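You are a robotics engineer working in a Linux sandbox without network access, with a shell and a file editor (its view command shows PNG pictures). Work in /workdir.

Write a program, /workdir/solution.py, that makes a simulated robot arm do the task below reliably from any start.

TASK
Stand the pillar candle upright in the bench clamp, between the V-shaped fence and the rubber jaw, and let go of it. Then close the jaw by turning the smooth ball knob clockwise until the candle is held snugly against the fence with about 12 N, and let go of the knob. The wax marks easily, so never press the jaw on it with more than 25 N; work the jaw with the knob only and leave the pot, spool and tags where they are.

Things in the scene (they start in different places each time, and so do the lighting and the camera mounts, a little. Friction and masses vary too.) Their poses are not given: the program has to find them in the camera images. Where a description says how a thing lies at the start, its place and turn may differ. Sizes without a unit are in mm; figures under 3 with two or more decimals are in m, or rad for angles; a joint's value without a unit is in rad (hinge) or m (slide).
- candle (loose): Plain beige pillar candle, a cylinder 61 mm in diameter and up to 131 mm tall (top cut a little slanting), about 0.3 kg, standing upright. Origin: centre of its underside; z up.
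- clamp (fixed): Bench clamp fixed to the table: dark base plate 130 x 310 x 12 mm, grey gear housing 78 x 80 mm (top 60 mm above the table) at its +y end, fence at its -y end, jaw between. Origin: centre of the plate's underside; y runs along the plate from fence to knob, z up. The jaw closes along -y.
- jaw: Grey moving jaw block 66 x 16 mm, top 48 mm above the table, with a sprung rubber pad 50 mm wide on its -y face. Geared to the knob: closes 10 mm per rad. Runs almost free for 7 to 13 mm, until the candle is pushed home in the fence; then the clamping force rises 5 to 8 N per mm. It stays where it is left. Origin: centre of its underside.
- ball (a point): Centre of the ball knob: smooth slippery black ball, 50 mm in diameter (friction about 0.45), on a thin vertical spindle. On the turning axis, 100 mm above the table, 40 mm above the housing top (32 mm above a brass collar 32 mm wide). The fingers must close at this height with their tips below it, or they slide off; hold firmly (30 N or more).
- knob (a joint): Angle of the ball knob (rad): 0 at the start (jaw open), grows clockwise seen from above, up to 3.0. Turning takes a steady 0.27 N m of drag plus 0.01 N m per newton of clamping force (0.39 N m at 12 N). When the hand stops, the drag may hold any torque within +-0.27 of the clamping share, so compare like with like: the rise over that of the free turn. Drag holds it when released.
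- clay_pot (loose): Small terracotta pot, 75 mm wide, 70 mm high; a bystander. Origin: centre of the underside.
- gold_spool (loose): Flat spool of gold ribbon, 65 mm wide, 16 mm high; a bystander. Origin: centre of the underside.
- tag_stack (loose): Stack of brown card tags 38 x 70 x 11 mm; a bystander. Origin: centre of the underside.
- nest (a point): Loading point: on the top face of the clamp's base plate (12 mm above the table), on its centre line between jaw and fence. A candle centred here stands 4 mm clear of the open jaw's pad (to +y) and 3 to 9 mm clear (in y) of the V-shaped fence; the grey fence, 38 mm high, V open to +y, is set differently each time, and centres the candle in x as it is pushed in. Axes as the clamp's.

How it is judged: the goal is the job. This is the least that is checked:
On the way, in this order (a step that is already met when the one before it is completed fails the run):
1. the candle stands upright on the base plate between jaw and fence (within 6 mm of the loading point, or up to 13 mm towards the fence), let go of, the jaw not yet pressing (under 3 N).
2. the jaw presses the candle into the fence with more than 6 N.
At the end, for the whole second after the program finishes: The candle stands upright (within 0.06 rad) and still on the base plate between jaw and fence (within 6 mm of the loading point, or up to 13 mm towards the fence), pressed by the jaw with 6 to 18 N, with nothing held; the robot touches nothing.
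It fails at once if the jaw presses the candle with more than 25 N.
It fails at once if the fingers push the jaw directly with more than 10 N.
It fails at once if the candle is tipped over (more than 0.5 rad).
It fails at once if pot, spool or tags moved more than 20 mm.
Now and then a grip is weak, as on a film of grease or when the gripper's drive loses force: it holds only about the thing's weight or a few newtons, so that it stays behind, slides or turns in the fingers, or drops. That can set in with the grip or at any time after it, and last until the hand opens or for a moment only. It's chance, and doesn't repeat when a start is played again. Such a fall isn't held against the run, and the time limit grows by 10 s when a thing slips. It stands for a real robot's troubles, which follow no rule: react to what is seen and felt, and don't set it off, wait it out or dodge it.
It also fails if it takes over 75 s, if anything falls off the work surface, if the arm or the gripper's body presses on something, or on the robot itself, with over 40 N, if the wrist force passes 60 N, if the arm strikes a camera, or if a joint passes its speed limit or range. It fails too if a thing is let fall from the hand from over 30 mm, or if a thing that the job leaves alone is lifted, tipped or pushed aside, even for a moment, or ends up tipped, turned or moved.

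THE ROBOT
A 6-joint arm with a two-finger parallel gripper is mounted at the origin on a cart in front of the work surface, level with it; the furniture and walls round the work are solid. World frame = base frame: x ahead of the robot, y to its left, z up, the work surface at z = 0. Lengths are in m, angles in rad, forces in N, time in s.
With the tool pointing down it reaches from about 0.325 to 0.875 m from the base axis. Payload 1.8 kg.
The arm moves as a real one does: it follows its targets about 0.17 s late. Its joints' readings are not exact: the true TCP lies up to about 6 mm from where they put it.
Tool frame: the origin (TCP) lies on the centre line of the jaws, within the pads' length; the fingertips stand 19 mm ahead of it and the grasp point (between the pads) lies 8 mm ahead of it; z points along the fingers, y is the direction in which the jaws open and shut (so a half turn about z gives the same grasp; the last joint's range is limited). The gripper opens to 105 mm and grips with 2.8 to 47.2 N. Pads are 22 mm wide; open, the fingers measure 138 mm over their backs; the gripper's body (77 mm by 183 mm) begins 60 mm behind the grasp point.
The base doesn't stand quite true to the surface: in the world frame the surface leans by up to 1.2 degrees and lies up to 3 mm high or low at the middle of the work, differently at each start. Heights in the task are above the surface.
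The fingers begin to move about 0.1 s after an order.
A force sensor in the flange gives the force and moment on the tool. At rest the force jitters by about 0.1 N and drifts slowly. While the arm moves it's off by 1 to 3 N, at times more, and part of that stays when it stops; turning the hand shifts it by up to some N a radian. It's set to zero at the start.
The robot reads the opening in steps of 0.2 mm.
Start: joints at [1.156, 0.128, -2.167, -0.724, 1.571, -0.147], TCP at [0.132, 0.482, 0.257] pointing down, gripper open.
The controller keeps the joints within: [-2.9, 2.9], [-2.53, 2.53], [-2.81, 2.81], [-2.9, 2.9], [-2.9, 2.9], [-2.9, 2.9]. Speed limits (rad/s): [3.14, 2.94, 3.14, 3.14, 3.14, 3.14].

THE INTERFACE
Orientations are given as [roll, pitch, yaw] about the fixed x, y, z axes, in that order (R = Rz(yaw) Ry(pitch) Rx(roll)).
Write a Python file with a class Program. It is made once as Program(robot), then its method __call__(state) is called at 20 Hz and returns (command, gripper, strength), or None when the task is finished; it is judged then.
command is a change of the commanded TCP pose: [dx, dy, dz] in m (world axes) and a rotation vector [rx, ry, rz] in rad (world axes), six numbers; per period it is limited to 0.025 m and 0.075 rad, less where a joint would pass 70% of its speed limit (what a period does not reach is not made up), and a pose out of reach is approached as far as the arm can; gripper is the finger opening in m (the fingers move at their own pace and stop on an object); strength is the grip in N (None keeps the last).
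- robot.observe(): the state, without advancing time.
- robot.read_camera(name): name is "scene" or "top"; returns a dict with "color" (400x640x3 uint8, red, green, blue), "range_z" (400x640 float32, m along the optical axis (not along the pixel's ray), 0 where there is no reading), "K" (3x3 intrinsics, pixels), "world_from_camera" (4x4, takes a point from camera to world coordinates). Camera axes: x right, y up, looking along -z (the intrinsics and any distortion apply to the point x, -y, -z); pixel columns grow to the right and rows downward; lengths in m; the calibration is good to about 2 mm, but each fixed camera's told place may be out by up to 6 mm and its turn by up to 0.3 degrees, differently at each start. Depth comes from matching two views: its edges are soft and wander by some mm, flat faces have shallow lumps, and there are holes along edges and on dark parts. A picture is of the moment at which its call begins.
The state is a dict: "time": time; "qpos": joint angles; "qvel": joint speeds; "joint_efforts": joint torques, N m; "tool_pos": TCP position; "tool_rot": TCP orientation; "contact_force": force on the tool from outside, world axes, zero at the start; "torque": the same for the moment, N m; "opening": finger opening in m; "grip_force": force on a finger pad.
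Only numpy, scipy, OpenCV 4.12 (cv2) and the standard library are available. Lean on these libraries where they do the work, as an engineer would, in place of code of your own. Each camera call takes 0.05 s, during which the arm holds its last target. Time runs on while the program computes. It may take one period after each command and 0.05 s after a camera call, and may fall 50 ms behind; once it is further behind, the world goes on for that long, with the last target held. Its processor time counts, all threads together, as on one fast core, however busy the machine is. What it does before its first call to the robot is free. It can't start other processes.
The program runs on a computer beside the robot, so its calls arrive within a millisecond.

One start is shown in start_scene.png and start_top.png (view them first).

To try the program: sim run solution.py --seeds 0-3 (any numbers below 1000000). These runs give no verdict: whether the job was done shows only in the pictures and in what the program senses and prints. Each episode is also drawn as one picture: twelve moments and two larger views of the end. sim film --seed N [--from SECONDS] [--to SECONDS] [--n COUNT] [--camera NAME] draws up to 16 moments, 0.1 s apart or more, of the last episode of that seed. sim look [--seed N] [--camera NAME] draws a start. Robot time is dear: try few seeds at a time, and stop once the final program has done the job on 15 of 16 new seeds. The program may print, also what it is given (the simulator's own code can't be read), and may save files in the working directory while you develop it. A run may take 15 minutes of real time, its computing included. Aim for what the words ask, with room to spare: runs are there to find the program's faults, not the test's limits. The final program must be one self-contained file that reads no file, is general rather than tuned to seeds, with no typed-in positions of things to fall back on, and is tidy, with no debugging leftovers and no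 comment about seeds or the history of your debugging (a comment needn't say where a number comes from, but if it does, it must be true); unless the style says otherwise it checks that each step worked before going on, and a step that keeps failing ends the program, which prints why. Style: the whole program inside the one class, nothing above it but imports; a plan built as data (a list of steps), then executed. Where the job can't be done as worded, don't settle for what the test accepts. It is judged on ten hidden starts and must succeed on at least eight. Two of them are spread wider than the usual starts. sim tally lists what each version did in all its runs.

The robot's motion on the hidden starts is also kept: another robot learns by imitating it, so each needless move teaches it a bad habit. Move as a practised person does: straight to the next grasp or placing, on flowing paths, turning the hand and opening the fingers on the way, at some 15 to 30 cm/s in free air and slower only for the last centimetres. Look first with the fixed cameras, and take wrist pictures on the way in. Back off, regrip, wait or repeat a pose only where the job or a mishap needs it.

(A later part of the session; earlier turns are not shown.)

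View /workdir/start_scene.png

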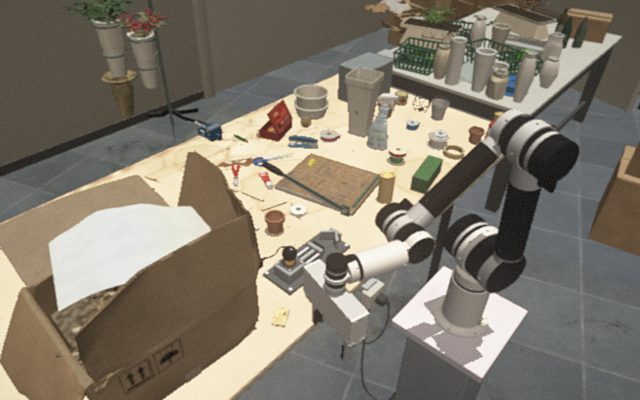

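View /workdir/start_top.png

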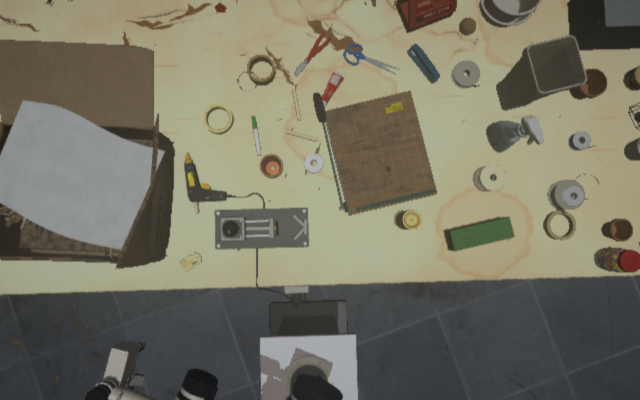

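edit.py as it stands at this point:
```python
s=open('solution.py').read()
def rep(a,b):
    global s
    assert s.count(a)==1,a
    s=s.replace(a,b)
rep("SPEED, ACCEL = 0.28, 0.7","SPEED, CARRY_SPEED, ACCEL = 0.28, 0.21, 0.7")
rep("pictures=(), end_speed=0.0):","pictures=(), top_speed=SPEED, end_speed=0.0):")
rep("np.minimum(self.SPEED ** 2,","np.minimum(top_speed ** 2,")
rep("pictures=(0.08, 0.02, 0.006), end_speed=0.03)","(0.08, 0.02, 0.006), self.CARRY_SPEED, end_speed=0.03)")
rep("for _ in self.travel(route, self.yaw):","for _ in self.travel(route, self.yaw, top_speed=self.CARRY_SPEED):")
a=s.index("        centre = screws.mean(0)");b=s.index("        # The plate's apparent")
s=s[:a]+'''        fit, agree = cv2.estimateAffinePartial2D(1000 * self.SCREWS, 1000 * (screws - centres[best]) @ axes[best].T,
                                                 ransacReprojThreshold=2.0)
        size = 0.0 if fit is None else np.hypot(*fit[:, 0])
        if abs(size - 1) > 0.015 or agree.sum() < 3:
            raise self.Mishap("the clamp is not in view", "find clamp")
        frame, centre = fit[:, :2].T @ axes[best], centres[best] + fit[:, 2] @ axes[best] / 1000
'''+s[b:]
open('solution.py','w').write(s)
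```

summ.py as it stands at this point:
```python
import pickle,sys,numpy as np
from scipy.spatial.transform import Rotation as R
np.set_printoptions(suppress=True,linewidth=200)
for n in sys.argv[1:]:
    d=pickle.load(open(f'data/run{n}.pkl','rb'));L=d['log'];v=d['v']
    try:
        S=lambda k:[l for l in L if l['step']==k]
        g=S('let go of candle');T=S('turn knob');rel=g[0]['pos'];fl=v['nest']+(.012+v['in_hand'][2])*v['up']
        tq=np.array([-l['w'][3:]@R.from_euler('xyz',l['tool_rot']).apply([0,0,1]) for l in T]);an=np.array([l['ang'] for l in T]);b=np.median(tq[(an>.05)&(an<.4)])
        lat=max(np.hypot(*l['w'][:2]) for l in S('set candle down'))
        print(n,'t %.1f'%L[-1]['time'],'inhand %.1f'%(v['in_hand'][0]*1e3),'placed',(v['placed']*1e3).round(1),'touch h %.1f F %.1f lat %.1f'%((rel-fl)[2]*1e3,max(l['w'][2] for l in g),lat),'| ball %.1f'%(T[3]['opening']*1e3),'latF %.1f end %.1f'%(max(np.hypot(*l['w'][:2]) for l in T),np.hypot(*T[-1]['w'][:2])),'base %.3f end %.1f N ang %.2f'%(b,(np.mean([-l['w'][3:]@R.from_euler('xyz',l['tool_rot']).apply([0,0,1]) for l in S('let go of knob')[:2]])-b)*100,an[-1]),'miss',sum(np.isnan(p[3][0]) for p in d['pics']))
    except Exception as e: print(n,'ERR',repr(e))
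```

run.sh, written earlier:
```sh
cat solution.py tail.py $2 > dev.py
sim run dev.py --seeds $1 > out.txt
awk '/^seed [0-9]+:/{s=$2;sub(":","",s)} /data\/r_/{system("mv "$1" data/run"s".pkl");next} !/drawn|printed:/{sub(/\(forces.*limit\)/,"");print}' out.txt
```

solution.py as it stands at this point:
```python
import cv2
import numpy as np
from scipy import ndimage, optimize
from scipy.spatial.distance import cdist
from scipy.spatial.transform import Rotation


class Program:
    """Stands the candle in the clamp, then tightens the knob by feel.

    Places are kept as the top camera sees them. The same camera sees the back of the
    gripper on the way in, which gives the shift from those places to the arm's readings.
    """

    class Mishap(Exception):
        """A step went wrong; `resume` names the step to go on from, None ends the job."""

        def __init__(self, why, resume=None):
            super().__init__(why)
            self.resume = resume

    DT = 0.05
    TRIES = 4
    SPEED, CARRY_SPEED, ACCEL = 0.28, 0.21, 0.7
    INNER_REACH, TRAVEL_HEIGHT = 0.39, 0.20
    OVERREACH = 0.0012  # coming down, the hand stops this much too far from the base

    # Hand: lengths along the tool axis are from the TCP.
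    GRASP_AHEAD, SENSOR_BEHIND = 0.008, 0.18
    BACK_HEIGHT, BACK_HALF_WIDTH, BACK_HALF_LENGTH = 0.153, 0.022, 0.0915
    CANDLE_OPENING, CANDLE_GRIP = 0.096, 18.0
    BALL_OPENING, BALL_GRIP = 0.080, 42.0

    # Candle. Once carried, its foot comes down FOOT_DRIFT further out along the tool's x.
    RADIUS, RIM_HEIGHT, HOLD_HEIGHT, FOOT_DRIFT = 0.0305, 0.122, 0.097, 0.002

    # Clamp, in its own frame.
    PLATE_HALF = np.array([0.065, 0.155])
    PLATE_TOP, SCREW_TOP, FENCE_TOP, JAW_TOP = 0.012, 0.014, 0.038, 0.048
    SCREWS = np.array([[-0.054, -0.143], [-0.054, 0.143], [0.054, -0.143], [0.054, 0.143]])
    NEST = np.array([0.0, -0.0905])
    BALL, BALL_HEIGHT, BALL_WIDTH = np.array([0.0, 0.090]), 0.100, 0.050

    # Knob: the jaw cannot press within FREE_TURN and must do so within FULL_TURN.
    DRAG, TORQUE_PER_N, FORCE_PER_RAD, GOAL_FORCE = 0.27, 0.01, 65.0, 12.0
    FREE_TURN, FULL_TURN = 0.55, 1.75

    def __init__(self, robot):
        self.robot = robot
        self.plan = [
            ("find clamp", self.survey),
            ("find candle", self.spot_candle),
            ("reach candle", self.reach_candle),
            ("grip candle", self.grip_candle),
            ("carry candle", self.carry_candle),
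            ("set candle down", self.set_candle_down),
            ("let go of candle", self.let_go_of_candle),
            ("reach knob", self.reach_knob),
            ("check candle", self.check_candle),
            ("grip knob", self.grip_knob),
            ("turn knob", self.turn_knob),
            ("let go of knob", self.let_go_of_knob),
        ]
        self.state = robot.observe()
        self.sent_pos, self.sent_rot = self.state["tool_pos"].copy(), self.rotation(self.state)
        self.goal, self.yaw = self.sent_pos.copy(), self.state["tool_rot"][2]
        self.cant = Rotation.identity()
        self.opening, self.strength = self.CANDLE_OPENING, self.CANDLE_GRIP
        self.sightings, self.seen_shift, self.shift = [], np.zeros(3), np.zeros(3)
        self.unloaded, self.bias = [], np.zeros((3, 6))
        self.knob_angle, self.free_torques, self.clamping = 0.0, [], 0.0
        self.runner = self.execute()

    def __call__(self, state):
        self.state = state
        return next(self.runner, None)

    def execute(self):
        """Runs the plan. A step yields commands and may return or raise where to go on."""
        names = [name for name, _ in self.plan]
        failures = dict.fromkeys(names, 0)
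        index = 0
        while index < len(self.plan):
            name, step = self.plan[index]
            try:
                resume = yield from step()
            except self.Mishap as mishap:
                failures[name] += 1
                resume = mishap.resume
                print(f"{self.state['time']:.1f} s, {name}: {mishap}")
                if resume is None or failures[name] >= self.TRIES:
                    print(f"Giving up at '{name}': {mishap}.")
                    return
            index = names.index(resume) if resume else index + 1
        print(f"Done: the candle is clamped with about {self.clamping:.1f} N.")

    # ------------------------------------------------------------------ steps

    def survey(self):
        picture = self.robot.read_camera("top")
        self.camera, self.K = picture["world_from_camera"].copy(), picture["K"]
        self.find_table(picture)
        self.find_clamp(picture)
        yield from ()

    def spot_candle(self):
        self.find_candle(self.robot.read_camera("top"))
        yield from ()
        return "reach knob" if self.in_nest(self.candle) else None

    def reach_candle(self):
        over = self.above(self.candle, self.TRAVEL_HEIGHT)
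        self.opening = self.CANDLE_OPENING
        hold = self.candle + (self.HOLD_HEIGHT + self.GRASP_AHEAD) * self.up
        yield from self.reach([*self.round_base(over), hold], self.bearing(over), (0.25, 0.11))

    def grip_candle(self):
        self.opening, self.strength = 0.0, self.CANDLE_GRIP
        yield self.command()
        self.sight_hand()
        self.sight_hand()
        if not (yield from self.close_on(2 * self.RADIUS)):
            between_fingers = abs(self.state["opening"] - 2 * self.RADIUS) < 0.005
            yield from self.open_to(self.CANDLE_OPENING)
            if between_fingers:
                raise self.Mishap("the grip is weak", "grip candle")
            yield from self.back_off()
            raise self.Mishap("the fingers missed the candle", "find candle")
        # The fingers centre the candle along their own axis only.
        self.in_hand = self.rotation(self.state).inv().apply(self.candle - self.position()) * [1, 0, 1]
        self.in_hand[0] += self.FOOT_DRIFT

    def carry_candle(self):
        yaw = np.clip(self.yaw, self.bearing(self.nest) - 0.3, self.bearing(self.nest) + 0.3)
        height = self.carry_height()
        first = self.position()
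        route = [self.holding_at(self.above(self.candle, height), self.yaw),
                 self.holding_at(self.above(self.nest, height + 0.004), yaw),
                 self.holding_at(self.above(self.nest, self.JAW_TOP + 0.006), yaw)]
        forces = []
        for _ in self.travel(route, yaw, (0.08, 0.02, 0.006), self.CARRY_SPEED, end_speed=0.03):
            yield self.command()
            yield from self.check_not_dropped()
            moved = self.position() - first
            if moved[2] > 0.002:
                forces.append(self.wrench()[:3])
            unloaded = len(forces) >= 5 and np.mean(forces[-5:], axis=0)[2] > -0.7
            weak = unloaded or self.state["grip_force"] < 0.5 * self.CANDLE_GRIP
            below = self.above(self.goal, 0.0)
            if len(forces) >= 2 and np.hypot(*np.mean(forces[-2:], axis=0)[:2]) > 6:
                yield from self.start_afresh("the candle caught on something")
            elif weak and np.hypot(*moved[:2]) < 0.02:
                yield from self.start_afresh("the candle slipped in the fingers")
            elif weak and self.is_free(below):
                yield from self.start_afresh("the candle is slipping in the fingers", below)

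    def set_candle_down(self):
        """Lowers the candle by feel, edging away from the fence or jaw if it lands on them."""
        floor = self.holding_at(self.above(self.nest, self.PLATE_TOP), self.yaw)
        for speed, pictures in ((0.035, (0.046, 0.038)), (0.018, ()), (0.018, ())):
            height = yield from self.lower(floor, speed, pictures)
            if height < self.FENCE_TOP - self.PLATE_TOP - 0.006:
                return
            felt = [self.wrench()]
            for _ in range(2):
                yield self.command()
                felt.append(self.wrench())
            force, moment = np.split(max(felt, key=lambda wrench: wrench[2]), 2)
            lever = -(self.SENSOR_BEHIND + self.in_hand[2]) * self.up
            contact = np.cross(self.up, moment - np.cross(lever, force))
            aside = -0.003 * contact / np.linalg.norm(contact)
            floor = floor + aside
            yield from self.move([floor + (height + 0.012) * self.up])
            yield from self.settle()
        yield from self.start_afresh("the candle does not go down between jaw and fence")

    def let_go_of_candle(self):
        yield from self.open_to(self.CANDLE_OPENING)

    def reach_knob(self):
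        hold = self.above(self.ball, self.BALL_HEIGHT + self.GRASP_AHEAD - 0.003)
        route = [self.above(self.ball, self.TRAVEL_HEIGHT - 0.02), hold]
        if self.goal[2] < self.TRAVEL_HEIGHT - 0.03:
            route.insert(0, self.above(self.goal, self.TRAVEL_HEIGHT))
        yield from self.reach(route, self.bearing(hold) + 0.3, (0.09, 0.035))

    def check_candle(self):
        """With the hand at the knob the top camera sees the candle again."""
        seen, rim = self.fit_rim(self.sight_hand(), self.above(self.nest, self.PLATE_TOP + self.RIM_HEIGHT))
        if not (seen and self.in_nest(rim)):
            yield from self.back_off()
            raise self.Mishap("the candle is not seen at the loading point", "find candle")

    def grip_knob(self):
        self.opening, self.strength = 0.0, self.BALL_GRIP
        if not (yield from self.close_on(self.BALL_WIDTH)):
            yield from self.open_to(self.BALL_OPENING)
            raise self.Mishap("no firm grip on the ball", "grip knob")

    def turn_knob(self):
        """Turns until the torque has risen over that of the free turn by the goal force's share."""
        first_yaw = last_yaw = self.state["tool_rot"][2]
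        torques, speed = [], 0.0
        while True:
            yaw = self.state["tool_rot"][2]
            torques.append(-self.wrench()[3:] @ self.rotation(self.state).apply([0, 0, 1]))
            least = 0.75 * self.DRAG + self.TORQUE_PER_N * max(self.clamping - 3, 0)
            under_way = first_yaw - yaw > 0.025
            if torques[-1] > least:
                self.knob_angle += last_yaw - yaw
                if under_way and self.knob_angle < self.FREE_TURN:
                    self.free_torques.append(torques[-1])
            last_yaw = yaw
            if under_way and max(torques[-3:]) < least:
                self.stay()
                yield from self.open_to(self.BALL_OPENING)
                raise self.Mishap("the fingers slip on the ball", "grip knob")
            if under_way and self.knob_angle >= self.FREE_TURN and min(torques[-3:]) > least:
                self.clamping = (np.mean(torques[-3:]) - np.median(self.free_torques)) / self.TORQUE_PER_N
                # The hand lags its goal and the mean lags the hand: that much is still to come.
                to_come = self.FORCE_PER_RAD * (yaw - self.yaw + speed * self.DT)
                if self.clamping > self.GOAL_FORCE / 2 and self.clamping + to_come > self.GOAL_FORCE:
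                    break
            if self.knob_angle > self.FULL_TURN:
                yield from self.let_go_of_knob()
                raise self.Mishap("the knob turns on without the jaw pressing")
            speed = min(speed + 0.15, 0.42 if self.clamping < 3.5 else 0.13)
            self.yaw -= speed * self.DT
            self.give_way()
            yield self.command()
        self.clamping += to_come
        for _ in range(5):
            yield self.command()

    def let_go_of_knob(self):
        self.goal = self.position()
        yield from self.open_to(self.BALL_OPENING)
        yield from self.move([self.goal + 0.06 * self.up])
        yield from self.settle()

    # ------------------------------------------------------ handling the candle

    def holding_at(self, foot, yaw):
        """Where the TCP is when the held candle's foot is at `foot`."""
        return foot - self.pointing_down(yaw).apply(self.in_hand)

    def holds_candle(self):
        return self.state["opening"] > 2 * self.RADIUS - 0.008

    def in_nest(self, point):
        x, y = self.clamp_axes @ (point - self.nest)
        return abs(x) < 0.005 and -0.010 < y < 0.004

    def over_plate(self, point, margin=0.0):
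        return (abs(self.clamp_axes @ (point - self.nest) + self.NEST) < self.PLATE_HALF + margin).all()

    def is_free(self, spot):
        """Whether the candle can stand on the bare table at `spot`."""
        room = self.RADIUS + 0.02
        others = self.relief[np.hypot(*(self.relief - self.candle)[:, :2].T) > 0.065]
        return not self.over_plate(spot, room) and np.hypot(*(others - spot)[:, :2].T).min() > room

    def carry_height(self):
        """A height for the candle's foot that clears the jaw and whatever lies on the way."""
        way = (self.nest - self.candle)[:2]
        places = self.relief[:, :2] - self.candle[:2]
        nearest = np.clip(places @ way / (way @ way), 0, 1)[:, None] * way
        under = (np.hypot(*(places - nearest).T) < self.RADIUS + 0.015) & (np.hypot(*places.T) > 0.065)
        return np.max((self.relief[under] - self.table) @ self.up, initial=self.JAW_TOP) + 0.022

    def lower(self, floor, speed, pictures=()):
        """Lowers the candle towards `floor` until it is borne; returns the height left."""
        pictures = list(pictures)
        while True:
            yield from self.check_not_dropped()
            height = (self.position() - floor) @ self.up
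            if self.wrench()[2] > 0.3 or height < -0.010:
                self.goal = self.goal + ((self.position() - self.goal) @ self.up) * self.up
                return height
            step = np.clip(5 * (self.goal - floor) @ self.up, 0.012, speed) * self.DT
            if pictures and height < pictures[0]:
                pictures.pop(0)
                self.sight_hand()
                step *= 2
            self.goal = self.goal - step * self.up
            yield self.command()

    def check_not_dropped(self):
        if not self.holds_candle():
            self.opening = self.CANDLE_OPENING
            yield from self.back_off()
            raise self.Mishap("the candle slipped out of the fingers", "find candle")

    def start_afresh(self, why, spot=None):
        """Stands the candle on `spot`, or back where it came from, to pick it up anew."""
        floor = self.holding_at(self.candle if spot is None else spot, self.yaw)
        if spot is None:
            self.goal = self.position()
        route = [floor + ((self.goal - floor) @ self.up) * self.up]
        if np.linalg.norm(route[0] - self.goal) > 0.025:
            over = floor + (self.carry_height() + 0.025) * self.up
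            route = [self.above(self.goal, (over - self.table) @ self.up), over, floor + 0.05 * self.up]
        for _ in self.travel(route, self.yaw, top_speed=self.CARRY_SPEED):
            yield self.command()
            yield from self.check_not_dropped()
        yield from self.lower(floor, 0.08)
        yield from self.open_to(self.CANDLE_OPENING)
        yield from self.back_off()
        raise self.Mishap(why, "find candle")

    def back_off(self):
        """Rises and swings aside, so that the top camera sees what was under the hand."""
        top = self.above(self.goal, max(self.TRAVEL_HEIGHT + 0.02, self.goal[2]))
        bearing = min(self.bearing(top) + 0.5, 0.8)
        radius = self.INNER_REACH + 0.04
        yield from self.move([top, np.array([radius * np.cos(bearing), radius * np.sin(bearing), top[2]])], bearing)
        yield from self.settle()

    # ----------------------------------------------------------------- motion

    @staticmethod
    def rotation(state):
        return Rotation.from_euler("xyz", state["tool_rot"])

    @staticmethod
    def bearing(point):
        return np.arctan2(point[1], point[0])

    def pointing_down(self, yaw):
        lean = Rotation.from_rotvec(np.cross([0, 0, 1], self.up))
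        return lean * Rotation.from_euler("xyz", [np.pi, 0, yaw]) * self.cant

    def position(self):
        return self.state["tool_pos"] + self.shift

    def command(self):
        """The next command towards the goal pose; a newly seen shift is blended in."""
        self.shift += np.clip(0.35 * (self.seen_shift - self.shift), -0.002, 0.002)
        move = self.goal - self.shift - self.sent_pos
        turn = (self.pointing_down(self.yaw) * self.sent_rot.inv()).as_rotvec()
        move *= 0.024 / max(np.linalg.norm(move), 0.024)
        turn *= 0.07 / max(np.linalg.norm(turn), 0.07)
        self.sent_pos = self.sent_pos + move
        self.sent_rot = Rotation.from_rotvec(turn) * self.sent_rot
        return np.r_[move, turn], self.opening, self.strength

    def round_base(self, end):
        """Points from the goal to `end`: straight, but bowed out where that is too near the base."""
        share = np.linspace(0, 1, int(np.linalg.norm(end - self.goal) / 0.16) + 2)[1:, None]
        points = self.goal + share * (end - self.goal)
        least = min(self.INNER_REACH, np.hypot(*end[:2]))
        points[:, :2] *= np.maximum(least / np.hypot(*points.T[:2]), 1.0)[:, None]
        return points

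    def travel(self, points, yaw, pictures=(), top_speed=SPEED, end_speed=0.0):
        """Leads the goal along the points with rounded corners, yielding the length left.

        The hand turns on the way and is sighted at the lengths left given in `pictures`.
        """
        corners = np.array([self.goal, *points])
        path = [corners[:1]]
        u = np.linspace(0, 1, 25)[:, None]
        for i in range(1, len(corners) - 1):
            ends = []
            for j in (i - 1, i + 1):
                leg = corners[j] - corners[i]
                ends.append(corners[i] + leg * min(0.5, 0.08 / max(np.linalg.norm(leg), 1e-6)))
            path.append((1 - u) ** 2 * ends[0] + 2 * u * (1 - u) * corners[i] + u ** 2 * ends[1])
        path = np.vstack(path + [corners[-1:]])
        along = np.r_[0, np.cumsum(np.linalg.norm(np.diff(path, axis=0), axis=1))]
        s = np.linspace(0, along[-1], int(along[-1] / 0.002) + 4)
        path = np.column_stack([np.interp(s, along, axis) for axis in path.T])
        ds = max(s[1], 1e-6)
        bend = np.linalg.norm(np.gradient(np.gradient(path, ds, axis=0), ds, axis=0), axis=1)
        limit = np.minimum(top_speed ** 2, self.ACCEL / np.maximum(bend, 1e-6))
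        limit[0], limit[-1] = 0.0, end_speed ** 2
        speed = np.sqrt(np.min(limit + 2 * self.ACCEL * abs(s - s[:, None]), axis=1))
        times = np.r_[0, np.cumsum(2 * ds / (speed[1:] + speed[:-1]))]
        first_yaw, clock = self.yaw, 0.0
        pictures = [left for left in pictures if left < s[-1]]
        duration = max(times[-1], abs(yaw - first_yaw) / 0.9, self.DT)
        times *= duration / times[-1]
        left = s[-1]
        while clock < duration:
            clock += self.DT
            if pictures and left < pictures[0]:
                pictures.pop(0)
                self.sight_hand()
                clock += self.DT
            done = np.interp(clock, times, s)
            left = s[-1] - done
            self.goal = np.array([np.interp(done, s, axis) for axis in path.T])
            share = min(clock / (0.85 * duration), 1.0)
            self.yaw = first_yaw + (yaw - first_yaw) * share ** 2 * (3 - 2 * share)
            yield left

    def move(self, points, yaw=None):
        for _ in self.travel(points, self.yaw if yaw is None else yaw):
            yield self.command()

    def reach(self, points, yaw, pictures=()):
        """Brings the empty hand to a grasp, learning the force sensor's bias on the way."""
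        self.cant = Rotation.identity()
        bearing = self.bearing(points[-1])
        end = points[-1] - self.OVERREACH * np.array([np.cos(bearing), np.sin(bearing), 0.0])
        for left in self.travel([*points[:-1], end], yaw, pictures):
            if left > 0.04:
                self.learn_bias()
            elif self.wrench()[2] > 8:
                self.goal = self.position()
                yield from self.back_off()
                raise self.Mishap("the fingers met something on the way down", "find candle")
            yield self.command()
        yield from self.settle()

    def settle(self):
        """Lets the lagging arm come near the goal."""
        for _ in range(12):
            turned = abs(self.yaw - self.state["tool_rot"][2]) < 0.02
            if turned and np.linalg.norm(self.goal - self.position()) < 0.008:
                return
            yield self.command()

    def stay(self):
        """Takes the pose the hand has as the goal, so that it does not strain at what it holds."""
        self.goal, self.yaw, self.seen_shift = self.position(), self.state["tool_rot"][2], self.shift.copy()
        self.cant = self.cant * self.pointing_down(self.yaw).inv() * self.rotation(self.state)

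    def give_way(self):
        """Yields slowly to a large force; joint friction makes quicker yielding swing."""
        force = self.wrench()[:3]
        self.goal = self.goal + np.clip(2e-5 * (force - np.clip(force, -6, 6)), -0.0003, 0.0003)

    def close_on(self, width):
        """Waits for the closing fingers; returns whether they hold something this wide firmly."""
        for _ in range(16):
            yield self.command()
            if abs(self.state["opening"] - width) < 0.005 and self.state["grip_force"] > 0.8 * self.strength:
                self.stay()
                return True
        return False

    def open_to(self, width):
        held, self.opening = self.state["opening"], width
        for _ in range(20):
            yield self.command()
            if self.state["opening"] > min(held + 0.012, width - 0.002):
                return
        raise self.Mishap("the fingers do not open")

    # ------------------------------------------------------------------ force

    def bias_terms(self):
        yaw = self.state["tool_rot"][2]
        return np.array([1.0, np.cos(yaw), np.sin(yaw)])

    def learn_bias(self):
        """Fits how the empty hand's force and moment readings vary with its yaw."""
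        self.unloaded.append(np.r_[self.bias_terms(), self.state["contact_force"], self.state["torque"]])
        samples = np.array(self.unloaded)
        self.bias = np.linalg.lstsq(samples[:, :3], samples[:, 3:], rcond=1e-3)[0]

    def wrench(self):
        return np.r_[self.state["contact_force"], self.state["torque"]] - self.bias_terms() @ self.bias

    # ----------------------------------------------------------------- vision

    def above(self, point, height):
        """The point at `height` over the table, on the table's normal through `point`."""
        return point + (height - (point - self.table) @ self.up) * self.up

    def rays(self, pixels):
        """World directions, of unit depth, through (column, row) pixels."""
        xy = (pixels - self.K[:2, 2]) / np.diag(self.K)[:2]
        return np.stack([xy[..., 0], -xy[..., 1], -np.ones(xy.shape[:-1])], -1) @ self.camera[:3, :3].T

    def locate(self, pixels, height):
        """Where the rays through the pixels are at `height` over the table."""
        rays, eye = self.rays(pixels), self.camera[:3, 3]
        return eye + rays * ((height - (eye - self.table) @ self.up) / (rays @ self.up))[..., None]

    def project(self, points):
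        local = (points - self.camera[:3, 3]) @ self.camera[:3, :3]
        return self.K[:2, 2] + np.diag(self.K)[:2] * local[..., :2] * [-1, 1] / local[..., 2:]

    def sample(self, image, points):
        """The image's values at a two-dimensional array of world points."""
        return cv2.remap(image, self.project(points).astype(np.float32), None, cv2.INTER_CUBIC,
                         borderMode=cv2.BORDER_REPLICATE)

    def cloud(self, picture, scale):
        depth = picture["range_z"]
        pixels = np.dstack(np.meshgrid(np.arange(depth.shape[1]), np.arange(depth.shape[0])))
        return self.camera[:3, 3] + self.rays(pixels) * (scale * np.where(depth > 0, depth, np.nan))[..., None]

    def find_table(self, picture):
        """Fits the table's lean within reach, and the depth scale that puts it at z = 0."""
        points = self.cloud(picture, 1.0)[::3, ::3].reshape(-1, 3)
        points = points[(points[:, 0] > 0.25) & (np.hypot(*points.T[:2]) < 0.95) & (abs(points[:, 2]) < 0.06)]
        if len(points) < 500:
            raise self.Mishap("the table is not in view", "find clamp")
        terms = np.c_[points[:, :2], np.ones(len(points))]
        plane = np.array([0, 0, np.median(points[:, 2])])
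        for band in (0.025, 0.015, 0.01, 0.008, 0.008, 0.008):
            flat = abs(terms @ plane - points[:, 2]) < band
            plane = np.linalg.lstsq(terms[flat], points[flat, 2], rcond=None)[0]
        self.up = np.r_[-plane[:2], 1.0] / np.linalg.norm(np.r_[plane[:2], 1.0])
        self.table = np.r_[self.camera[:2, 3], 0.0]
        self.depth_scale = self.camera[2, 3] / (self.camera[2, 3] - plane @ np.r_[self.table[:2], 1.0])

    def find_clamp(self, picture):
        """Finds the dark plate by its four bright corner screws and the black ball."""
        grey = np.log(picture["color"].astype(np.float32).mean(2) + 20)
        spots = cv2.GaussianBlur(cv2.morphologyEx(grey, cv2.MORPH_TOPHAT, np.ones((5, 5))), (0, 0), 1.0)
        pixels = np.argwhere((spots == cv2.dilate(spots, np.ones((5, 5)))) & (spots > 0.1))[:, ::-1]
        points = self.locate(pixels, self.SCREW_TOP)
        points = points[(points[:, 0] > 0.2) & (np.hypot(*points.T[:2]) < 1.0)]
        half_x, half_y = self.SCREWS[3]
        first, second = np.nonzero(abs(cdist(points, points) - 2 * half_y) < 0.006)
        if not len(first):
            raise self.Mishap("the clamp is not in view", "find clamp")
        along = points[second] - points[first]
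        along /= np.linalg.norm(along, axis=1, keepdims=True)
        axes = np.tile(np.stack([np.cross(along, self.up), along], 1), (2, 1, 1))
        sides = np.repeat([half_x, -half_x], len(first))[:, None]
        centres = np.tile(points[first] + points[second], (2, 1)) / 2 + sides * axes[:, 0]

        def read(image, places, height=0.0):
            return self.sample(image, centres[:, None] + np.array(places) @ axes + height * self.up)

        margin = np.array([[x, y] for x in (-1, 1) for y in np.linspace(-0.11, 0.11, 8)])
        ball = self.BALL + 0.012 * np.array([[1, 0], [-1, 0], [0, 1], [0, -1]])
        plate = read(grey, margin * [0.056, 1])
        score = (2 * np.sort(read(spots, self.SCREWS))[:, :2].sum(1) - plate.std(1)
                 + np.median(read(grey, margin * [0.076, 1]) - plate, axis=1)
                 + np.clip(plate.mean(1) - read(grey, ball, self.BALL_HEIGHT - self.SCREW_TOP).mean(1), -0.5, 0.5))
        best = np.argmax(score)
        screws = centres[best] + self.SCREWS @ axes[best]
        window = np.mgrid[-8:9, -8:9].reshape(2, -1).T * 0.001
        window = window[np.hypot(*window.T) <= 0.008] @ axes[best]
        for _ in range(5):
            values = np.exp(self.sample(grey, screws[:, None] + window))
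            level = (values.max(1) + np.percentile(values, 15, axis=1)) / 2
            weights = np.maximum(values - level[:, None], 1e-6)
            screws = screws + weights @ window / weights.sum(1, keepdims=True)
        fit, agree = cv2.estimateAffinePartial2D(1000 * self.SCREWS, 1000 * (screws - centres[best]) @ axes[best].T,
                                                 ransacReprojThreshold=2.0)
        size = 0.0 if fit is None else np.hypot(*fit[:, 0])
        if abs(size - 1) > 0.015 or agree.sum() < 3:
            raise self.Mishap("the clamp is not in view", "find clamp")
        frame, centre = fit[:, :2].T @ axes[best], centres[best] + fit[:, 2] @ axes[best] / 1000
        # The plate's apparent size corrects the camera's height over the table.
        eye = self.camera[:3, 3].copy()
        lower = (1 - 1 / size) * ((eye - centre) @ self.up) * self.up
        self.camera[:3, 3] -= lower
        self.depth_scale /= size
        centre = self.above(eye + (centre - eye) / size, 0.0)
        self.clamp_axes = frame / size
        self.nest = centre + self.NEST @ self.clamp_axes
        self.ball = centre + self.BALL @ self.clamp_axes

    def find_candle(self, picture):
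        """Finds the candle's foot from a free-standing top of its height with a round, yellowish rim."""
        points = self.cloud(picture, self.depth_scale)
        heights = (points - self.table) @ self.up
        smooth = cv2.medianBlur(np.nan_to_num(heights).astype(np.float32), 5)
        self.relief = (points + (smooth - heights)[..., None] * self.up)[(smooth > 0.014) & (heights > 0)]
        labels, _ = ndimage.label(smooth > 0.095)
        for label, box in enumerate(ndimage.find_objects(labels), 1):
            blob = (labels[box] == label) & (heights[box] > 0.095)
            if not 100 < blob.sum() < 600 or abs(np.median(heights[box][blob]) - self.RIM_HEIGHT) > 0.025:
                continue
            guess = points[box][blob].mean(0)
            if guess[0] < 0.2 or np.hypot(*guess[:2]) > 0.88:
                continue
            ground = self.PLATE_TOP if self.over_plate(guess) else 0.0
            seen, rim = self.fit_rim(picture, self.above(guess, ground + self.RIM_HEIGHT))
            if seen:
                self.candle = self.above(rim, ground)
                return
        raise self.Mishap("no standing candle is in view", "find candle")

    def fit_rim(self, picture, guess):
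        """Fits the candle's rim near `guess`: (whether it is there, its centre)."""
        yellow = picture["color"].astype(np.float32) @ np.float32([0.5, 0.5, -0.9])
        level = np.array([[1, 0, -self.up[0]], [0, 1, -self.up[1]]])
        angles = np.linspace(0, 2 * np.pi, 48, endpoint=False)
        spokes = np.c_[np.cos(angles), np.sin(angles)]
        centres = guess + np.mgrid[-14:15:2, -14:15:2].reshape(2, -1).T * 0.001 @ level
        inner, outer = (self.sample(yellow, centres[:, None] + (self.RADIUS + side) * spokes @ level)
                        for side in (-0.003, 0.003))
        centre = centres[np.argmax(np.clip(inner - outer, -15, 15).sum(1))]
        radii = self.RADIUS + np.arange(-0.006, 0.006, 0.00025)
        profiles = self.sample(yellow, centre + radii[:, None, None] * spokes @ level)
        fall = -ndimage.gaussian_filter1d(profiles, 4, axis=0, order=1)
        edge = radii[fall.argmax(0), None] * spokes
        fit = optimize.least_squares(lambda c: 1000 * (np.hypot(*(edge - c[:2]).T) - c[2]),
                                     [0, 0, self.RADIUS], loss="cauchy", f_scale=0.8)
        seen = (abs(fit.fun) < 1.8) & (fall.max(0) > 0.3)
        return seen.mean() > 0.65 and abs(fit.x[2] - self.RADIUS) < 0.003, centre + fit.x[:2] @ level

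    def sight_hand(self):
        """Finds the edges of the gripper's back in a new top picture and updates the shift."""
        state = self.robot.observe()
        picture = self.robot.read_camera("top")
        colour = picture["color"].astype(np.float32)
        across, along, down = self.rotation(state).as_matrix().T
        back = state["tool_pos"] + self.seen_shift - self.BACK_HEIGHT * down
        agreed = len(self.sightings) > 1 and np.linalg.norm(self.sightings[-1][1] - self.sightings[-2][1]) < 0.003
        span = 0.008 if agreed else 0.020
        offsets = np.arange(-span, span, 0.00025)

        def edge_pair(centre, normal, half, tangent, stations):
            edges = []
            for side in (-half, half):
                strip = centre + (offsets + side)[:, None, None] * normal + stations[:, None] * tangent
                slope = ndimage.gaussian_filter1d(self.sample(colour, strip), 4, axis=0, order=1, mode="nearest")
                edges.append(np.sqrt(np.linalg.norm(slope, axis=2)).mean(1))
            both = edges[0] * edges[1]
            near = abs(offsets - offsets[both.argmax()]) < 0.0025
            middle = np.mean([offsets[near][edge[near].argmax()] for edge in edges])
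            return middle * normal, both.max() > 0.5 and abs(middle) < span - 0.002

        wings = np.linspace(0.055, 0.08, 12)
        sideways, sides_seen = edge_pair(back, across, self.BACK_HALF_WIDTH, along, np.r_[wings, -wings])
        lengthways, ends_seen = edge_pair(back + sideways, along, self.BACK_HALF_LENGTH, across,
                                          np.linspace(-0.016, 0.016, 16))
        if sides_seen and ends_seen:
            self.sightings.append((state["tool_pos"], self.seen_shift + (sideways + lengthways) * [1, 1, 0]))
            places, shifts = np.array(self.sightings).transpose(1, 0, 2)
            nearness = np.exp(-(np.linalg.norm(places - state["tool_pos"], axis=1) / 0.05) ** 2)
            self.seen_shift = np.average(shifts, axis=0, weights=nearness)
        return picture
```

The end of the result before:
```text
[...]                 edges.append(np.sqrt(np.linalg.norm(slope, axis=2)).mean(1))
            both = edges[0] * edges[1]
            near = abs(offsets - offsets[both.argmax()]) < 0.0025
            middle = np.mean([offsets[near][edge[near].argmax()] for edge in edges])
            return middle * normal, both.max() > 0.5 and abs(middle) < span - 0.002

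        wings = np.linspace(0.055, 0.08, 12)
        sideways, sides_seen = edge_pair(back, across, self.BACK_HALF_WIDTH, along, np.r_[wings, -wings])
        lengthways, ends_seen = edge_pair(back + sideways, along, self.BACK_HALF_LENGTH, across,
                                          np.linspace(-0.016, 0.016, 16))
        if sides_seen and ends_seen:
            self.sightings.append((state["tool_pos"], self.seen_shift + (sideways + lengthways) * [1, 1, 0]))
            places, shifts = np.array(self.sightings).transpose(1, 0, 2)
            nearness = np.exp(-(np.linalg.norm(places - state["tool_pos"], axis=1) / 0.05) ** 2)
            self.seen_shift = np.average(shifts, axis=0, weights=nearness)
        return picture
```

```bash
cd /workdir; cat > edit.py <<'E'
s=open('solution.py').read()
def rep(a,b):
    global s
    assert s.count(a)==1,a
    s=s.replace(a,b)
rep('''        self.relief = (points + (smooth - heights)[..., None] * self.up)[(smooth > 0.014) & (heights > 0)]
''','')
rep('''                self.candle = self.above(rim, ground)
                return
''','''                self.candle = self.above(rim, ground)
                if self.obstacles is None:  # taken once, while the arm is clear of the table
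                    other = (smooth > 0.014) & (np.linalg.norm((points - rim)[..., :2], axis=2) > 0.065)
                    self.obstacles = np.c_[points[other][:, :2], smooth[other]]
                return
''')
rep('''        others = self.relief[np.hypot(*(self.relief - self.candle)[:, :2].T) > 0.065]
        return not self.over_plate(spot, room) and np.hypot(*(others - spot)[:, :2].T).min() > room
''','''        return not self.over_plate(spot, room) and (np.hypot(*(self.obstacles - spot)[:, :2].T) > room).all()
''')
rep("places = self.relief[:, :2]","places = self.obstacles[:, :2]")
rep('''        under = (np.hypot(*(places - nearest).T) < self.RADIUS + 0.015) & (np.hypot(*places.T) > 0.065)
        return np.max((self.relief[under] - self.table) @ self.up, initial''','''        under = np.hypot(*(places - nearest).T) < self.RADIUS + 0.015
        return np.max(self.obstacles[under, 2], initial''')
rep('''        self.unloaded, self.bias =''','''        self.obstacles = None
        self.unloaded, self.bias =''')
rep('''            if self.wrench()[2] > 0.3 or height < -0.010:
''','''            # Higher up, a light force is only the fingers sliding down a weakly held candle.
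            if self.wrench()[2] > (0.3 if height < self.NEARLY_DOWN else 5.0) or height < -0.010:
''')
rep("if height < self.FENCE_TOP - self.PLATE_TOP - 0.006:","if height < self.NEARLY_DOWN:")
rep('''    PLATE_TOP, SCREW_TOP, FENCE_TOP, JAW_TOP = 0.012, 0.014, 0.038, 0.048
''','''    PLATE_TOP, SCREW_TOP, JAW_TOP = 0.012, 0.014, 0.048
    NEARLY_DOWN = 0.020  # a foot this close to the plate has passed the tops of jaw and fence
''')
rep('''    def holds_candle(self):
        return self.state["opening"] > 2 * self.RADIUS - 0.008

''','')
rep("if not self.holds_candle():",'if self.state["opening"] < 2 * self.RADIUS - 0.008:')
rep('''        over = self.above(self.candle, self.TRAVEL_HEIGHT)
        self.opening = self.CANDLE_OPENING
''','''        self.opening = self.CANDLE_OPENING
        over = self.above(self.candle, self.TRAVEL_HEIGHT)
''')
open('solution.py','w').write(s)
E
python3 edit.py
cat > t_d.py <<'E'
B2=Program
class Program(B2):
    # weak at lift, then candle slides onto the plate during set-down and the grip stays weak
    t0=None;n=0
    def __call__(s,st):
        act=s.t0 is not None and s.cur=='set candle down'
        if act: st=dict(st,grip_force=18.)
        out=super().__call__(st)
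        if out is None: return None
        if s.cur=='carry candle' and s.n<8 and out[1]==0: s.n+=1; return out[0],out[1],4.
        if s.t0 is None and s.cur=='set candle down' and s.position()[2]<.148: s.t0=st['time'];print('inject slide',s.t0)
        if act and out[1]==0: return out[0],(.063 if st['time']<s.t0+.12 else 0.),3.
        return out
E
cat > t_e.py <<'E'
B2=Program
class Program(B2):
    def grip_candle(s):
        yield from super().grip_candle(); s.in_hand[0]-=.005
E
bash run.sh 20 t_d.py; bash run.sh 13 t_e.py; python3 summ.py 20 13; python3 - <<'E'
import pickle
L=pickle.load(open('data/run20.pkl','rb'))['log'];print(max(l['pos'][2] for l in L if l['time']>4))
S=[l for l in L if l['step']=='set candle down'];print([(round(l['pos'][2]*1e3),round(float(l['w'][2]),1)) for l in S[-20:]])
E
```

```text
seed 20: ran (26.15 s)
  peaks : {'wrist_N': 15.31, 'joint_speed': 0.24}
    7.0 s, carry candle: the candle slipped in the fingers
    11.6 s, carry candle: the candle slipped in the fingers
    inject slide 16.8
    Done: the candle is clamped with about 12.0 N.
1 run
seed 13: ran (19.3 s)
  peaks : {'wrist_N': 25.35, 'joint_speed': 0.24}
    Done: the candle is clamped with about 12.4 N.
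1 run
20 t 24.8 inhand 0.8 placed [2.1 0.1] touch h 17.2 F 19.6 lat 1.0 | ball 49.0 latF 15.6 end 9.4 base 0.270 end 10.7 N ang 1.48 miss 0
13 t 17.9 inhand -3.5 placed [1.5 1.3] touch h -0.3 F 10.1 lat 7.4 | ball 49.0 latF 8.9 end 4.4 base 0.284 end 11.0 N ang 1.00 miss 0
0.22713585047324614
[(172, -3.1), (167, -3.4), (164, -3.1), (161, -2.4), (160, -2.3), (159, -1.7), (157, -2.2), (153, -2.3), (151, -2.5), (150, -2.5), (148, -2.5), (146, -1.9), (144, -2.7), (142, -2.4), (140, -2.4), (139, -0.0)]
```

```bash
cd /workdir; sim run solution.py --seeds 1000-1007 | tee f1.txt | sed 's/(forces.*limit)//' | grep -v 'printed:'
```

```text
seed 1000: ran (17.65 s)
  peaks : {'wrist_N': 10.8, 'joint_speed': 0.24}
    Done: the candle is clamped with about 12.1 N.
seed 1001: ran (17.2 s)
  peaks : {'wrist_N': 10.59, 'joint_speed': 0.23}
    Done: the candle is clamped with about 12.8 N.
seed 1002: ran (16.8 s)
  peaks : {'wrist_N': 9.93, 'joint_speed': 0.24}
    Done: the candle is clamped with about 12.2 N.
seed 1003: ran (16.8 s)
  peaks : {'wrist_N': 13.61, 'joint_speed': 0.24}
    Done: the candle is clamped with about 12.1 N.
seed 1004: ran (15.7 s)
  peaks : {'wrist_N': 30.33, 'joint_speed': 0.26}
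    Done: the candle is clamped with about 12.4 N.
seed 1005: ran (15.8 s)
  peaks : {'wrist_N': 11.42, 'joint_speed': 0.24}
    Done: the candle is clamped with about 12.0 N.
seed 1006: ran (16.35 s)
  peaks : {'wrist_N': 10.99, 'joint_speed': 0.24}
    Done: the candle is clamped with about 12.1 N.
seed 1007: ran (16.65 s)
  peaks : {'wrist_N': 22.41, 'joint_speed': 0.24}
    Done: the candle is clamped with about 12.5 N.
seed 1000 drawn, picture: /workdir/pics/film_49_1000.png
seed 1001 drawn, picture: /workdir/pics/film_49_1001.png
seed 1002 drawn, picture: /workdir/pics/film_49_1002.png
seed 1003 drawn, picture: /workdir/pics/film_49_1003.png
seed 1004 drawn, picture: /workdir/pics/film_49_1004.png
seed 1005 drawn, picture: /workdir/pics/film_49_1005.png
seed 1006 drawn, picture: /workdir/pics/film_49_1006.png
seed 1007 drawn, picture: /workdir/pics/film_49_1007.png
8 run
```

```bash
cd /workdir; sim run solution.py --seeds 1008-1015 | tee f2.txt | sed 's/(forces.*limit)//' | grep -v 'printed:\|drawn'
python3 - <<'E'
import cv2,glob,numpy as np
ims=[]
for s in range(1000,1016):
    im=cv2.imread(glob.glob(f'pics/film_*_{s}.png')[0]);t=cv2.resize(im[840:1020,150:400],None,fx=2,fy=2,interpolation=cv2.INTER_CUBIC);cv2.putText(t,str(s),(5,25),0,.8,(0,0,255),2);ims.append(t)
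cv2.imwrite('pics/a.png',np.vstack([np.hstack(ims[i:i+4]) for i in range(0,16,4)]))
E
sim film --seed 1004 --from 3.4 --to 12 --n 16; sim tally | tail -8
```

View /workdir/pics/a.png

```text
seed 1008: ran (16.05 s)
  peaks : {'wrist_N': 28.12, 'joint_speed': 0.26}
    Done: the candle is clamped with about 12.4 N.
seed 1009: ran (16.55 s)
  peaks : {'wrist_N': 23.15, 'joint_speed': 0.24}
    Done: the candle is clamped with about 12.3 N.
seed 1010: ran (16.7 s)
  peaks : {'wrist_N': 8.99, 'joint_speed': 0.24}
    Done: the candle is clamped with about 12.2 N.
seed 1011: ran (16.85 s)
  peaks : {'wrist_N': 13.24, 'joint_speed': 0.24}
    Done: the candle is clamped with about 12.2 N.
seed 1012: ran (15.85 s)
  peaks : {'wrist_N': 12.78, 'joint_speed': 0.26}
    Done: the candle is clamped with about 12.0 N.
seed 1013: ran (17.95 s)
  peaks : {'wrist_N': 12.19, 'joint_speed': 0.24}
    Done: the candle is clamped with about 12.4 N.
seed 1014: ran (17.1 s)
  peaks : {'wrist_N': 13.26, 'joint_speed': 0.24}
    Done: the candle is clamped with about 12.3 N.
seed 1015: ran (16.75 s)
  peaks : {'wrist_N': 14.8, 'joint_speed': 0.26}
    Done: the candle is clamped with about 12.1 N.
8 run
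picture: /workdir/pics/part_0_1004.png
version 7, dev.py: 6 runs, on seeds 5-10; peak wrist force 21 N, highest fall 0 mm, largest shift of a thing to be left alone 0 mm
version 8, dev.py: 6 runs, on seeds 11-16; peak wrist force 30 N, highest fall 0 mm, largest shift of a thing to be left alone 0 mm
version 9, dev.py: 1 runs, on seeds 17; peak wrist force 17 N, highest fall 0 mm, largest shift of a thing to be left alone 0 mm
version 10, dev.py: 1 runs, on seeds 18; peak wrist force 10 N, highest fall 0 mm, largest shift of a thing to be left alone 0 mm
version 11, dev.py: 1 runs, on seeds 19; peak wrist force 4 N, highest fall 54 mm, largest shift of a thing to be left alone 0 mm
version 12, dev.py: 1 runs, on seeds 20; peak wrist force 15 N, highest fall 8 mm, largest shift of a thing to be left alone 0 mm
version 13, dev.py: 1 runs, on seeds 13; peak wrist force 25 N, highest fall 0 mm, largest shift of a thing to be left alone 0 mm
version 14, solution.py as it stands: 16 runs, on seeds 1000-1015; peak wrist force 30 N, highest fall 0 mm, largest shift of a thing to be left alone 0 mm
```

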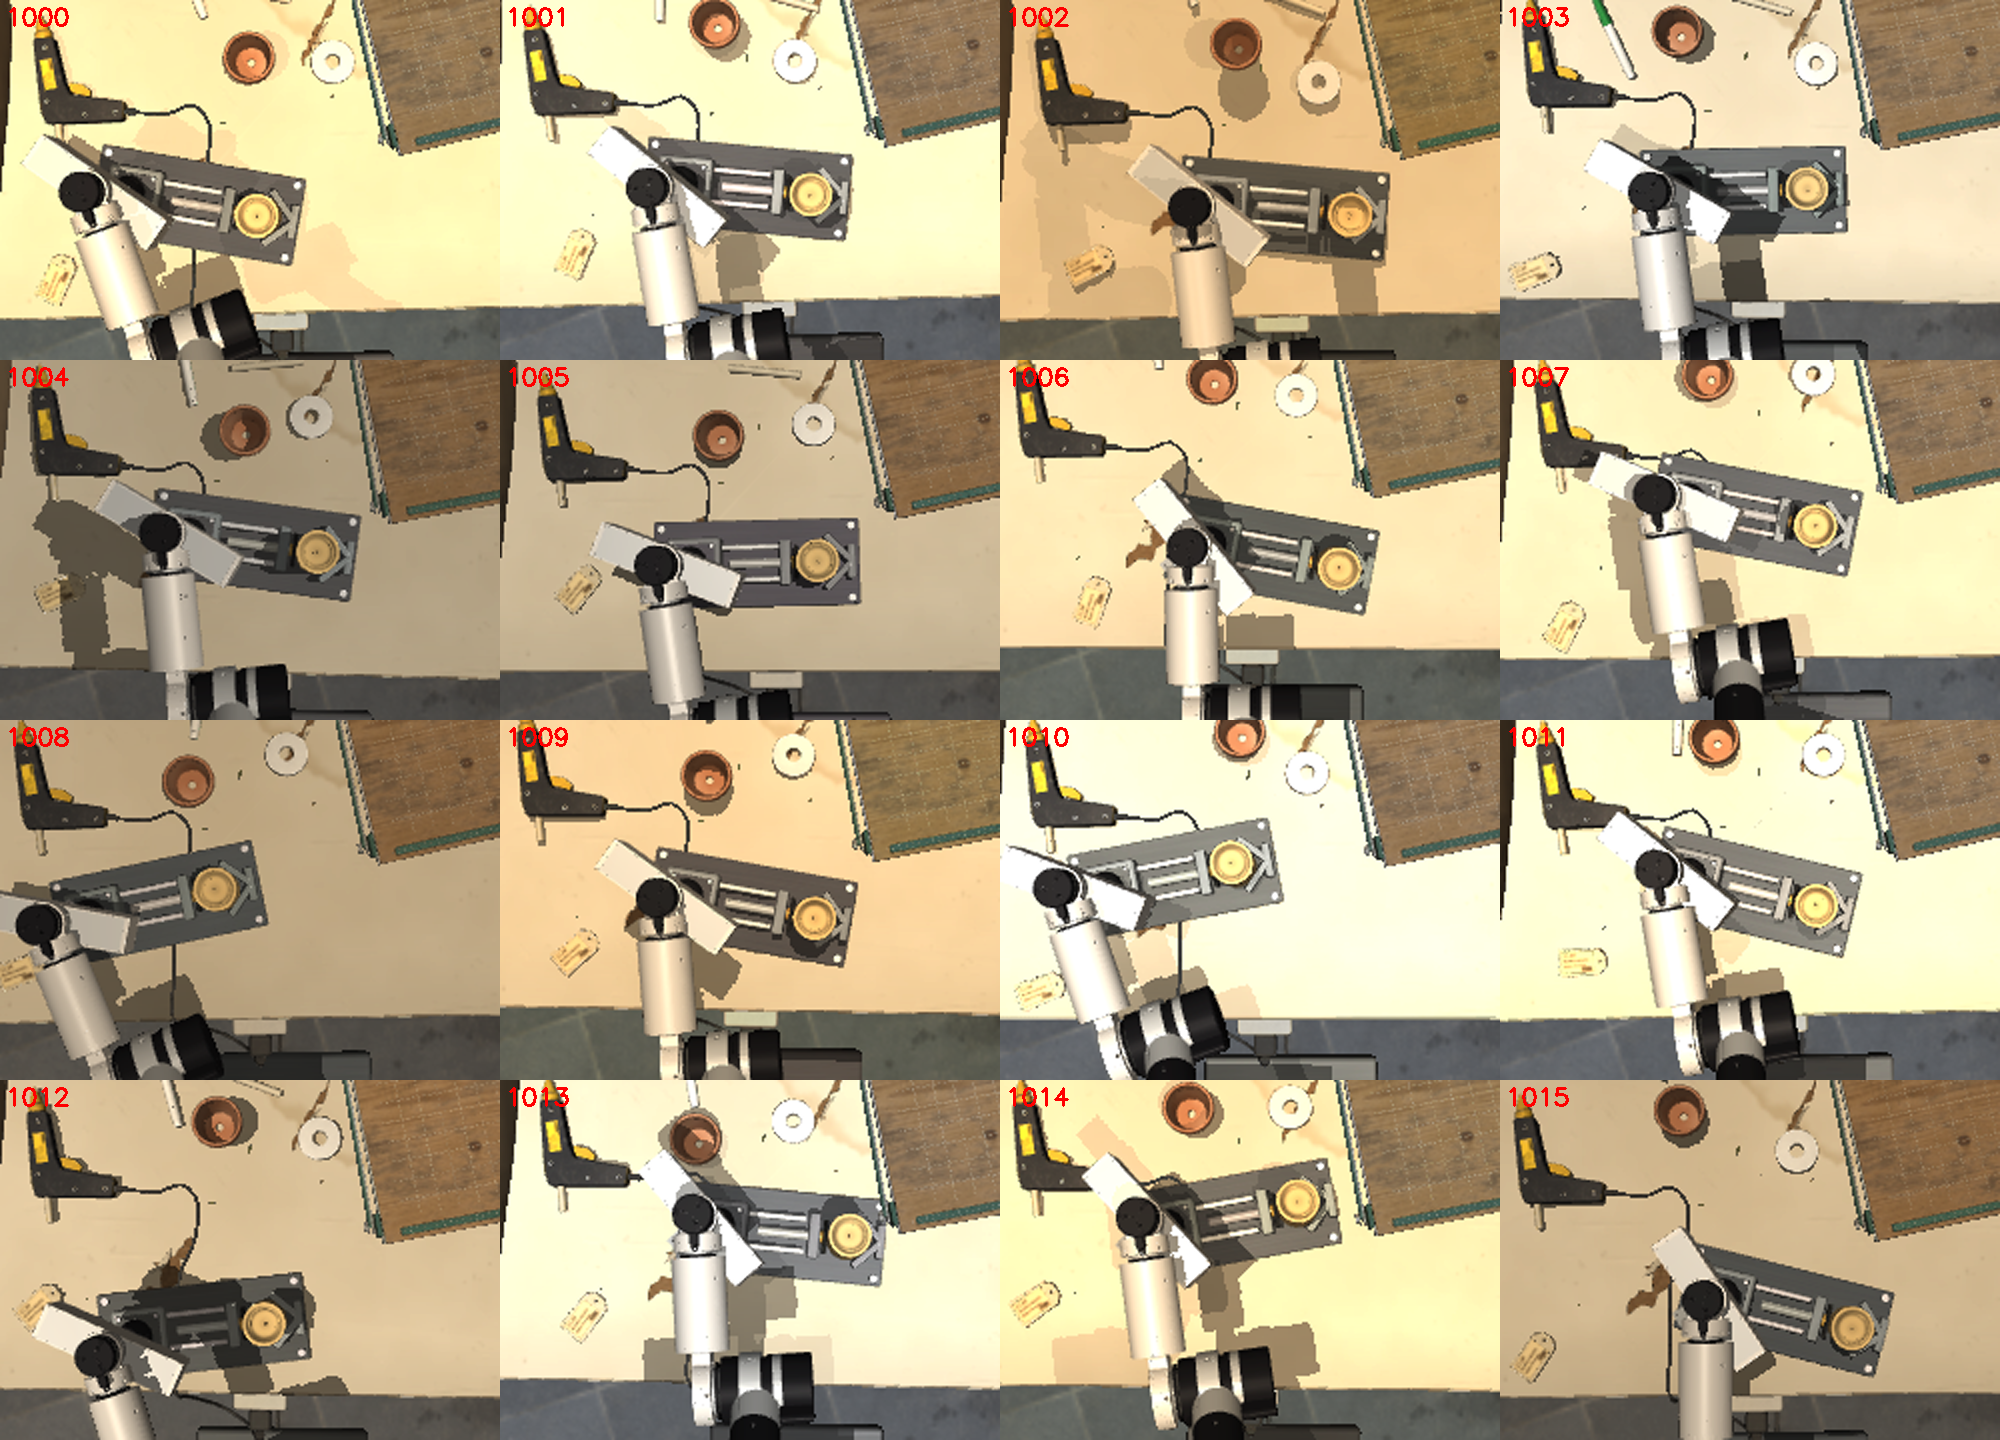

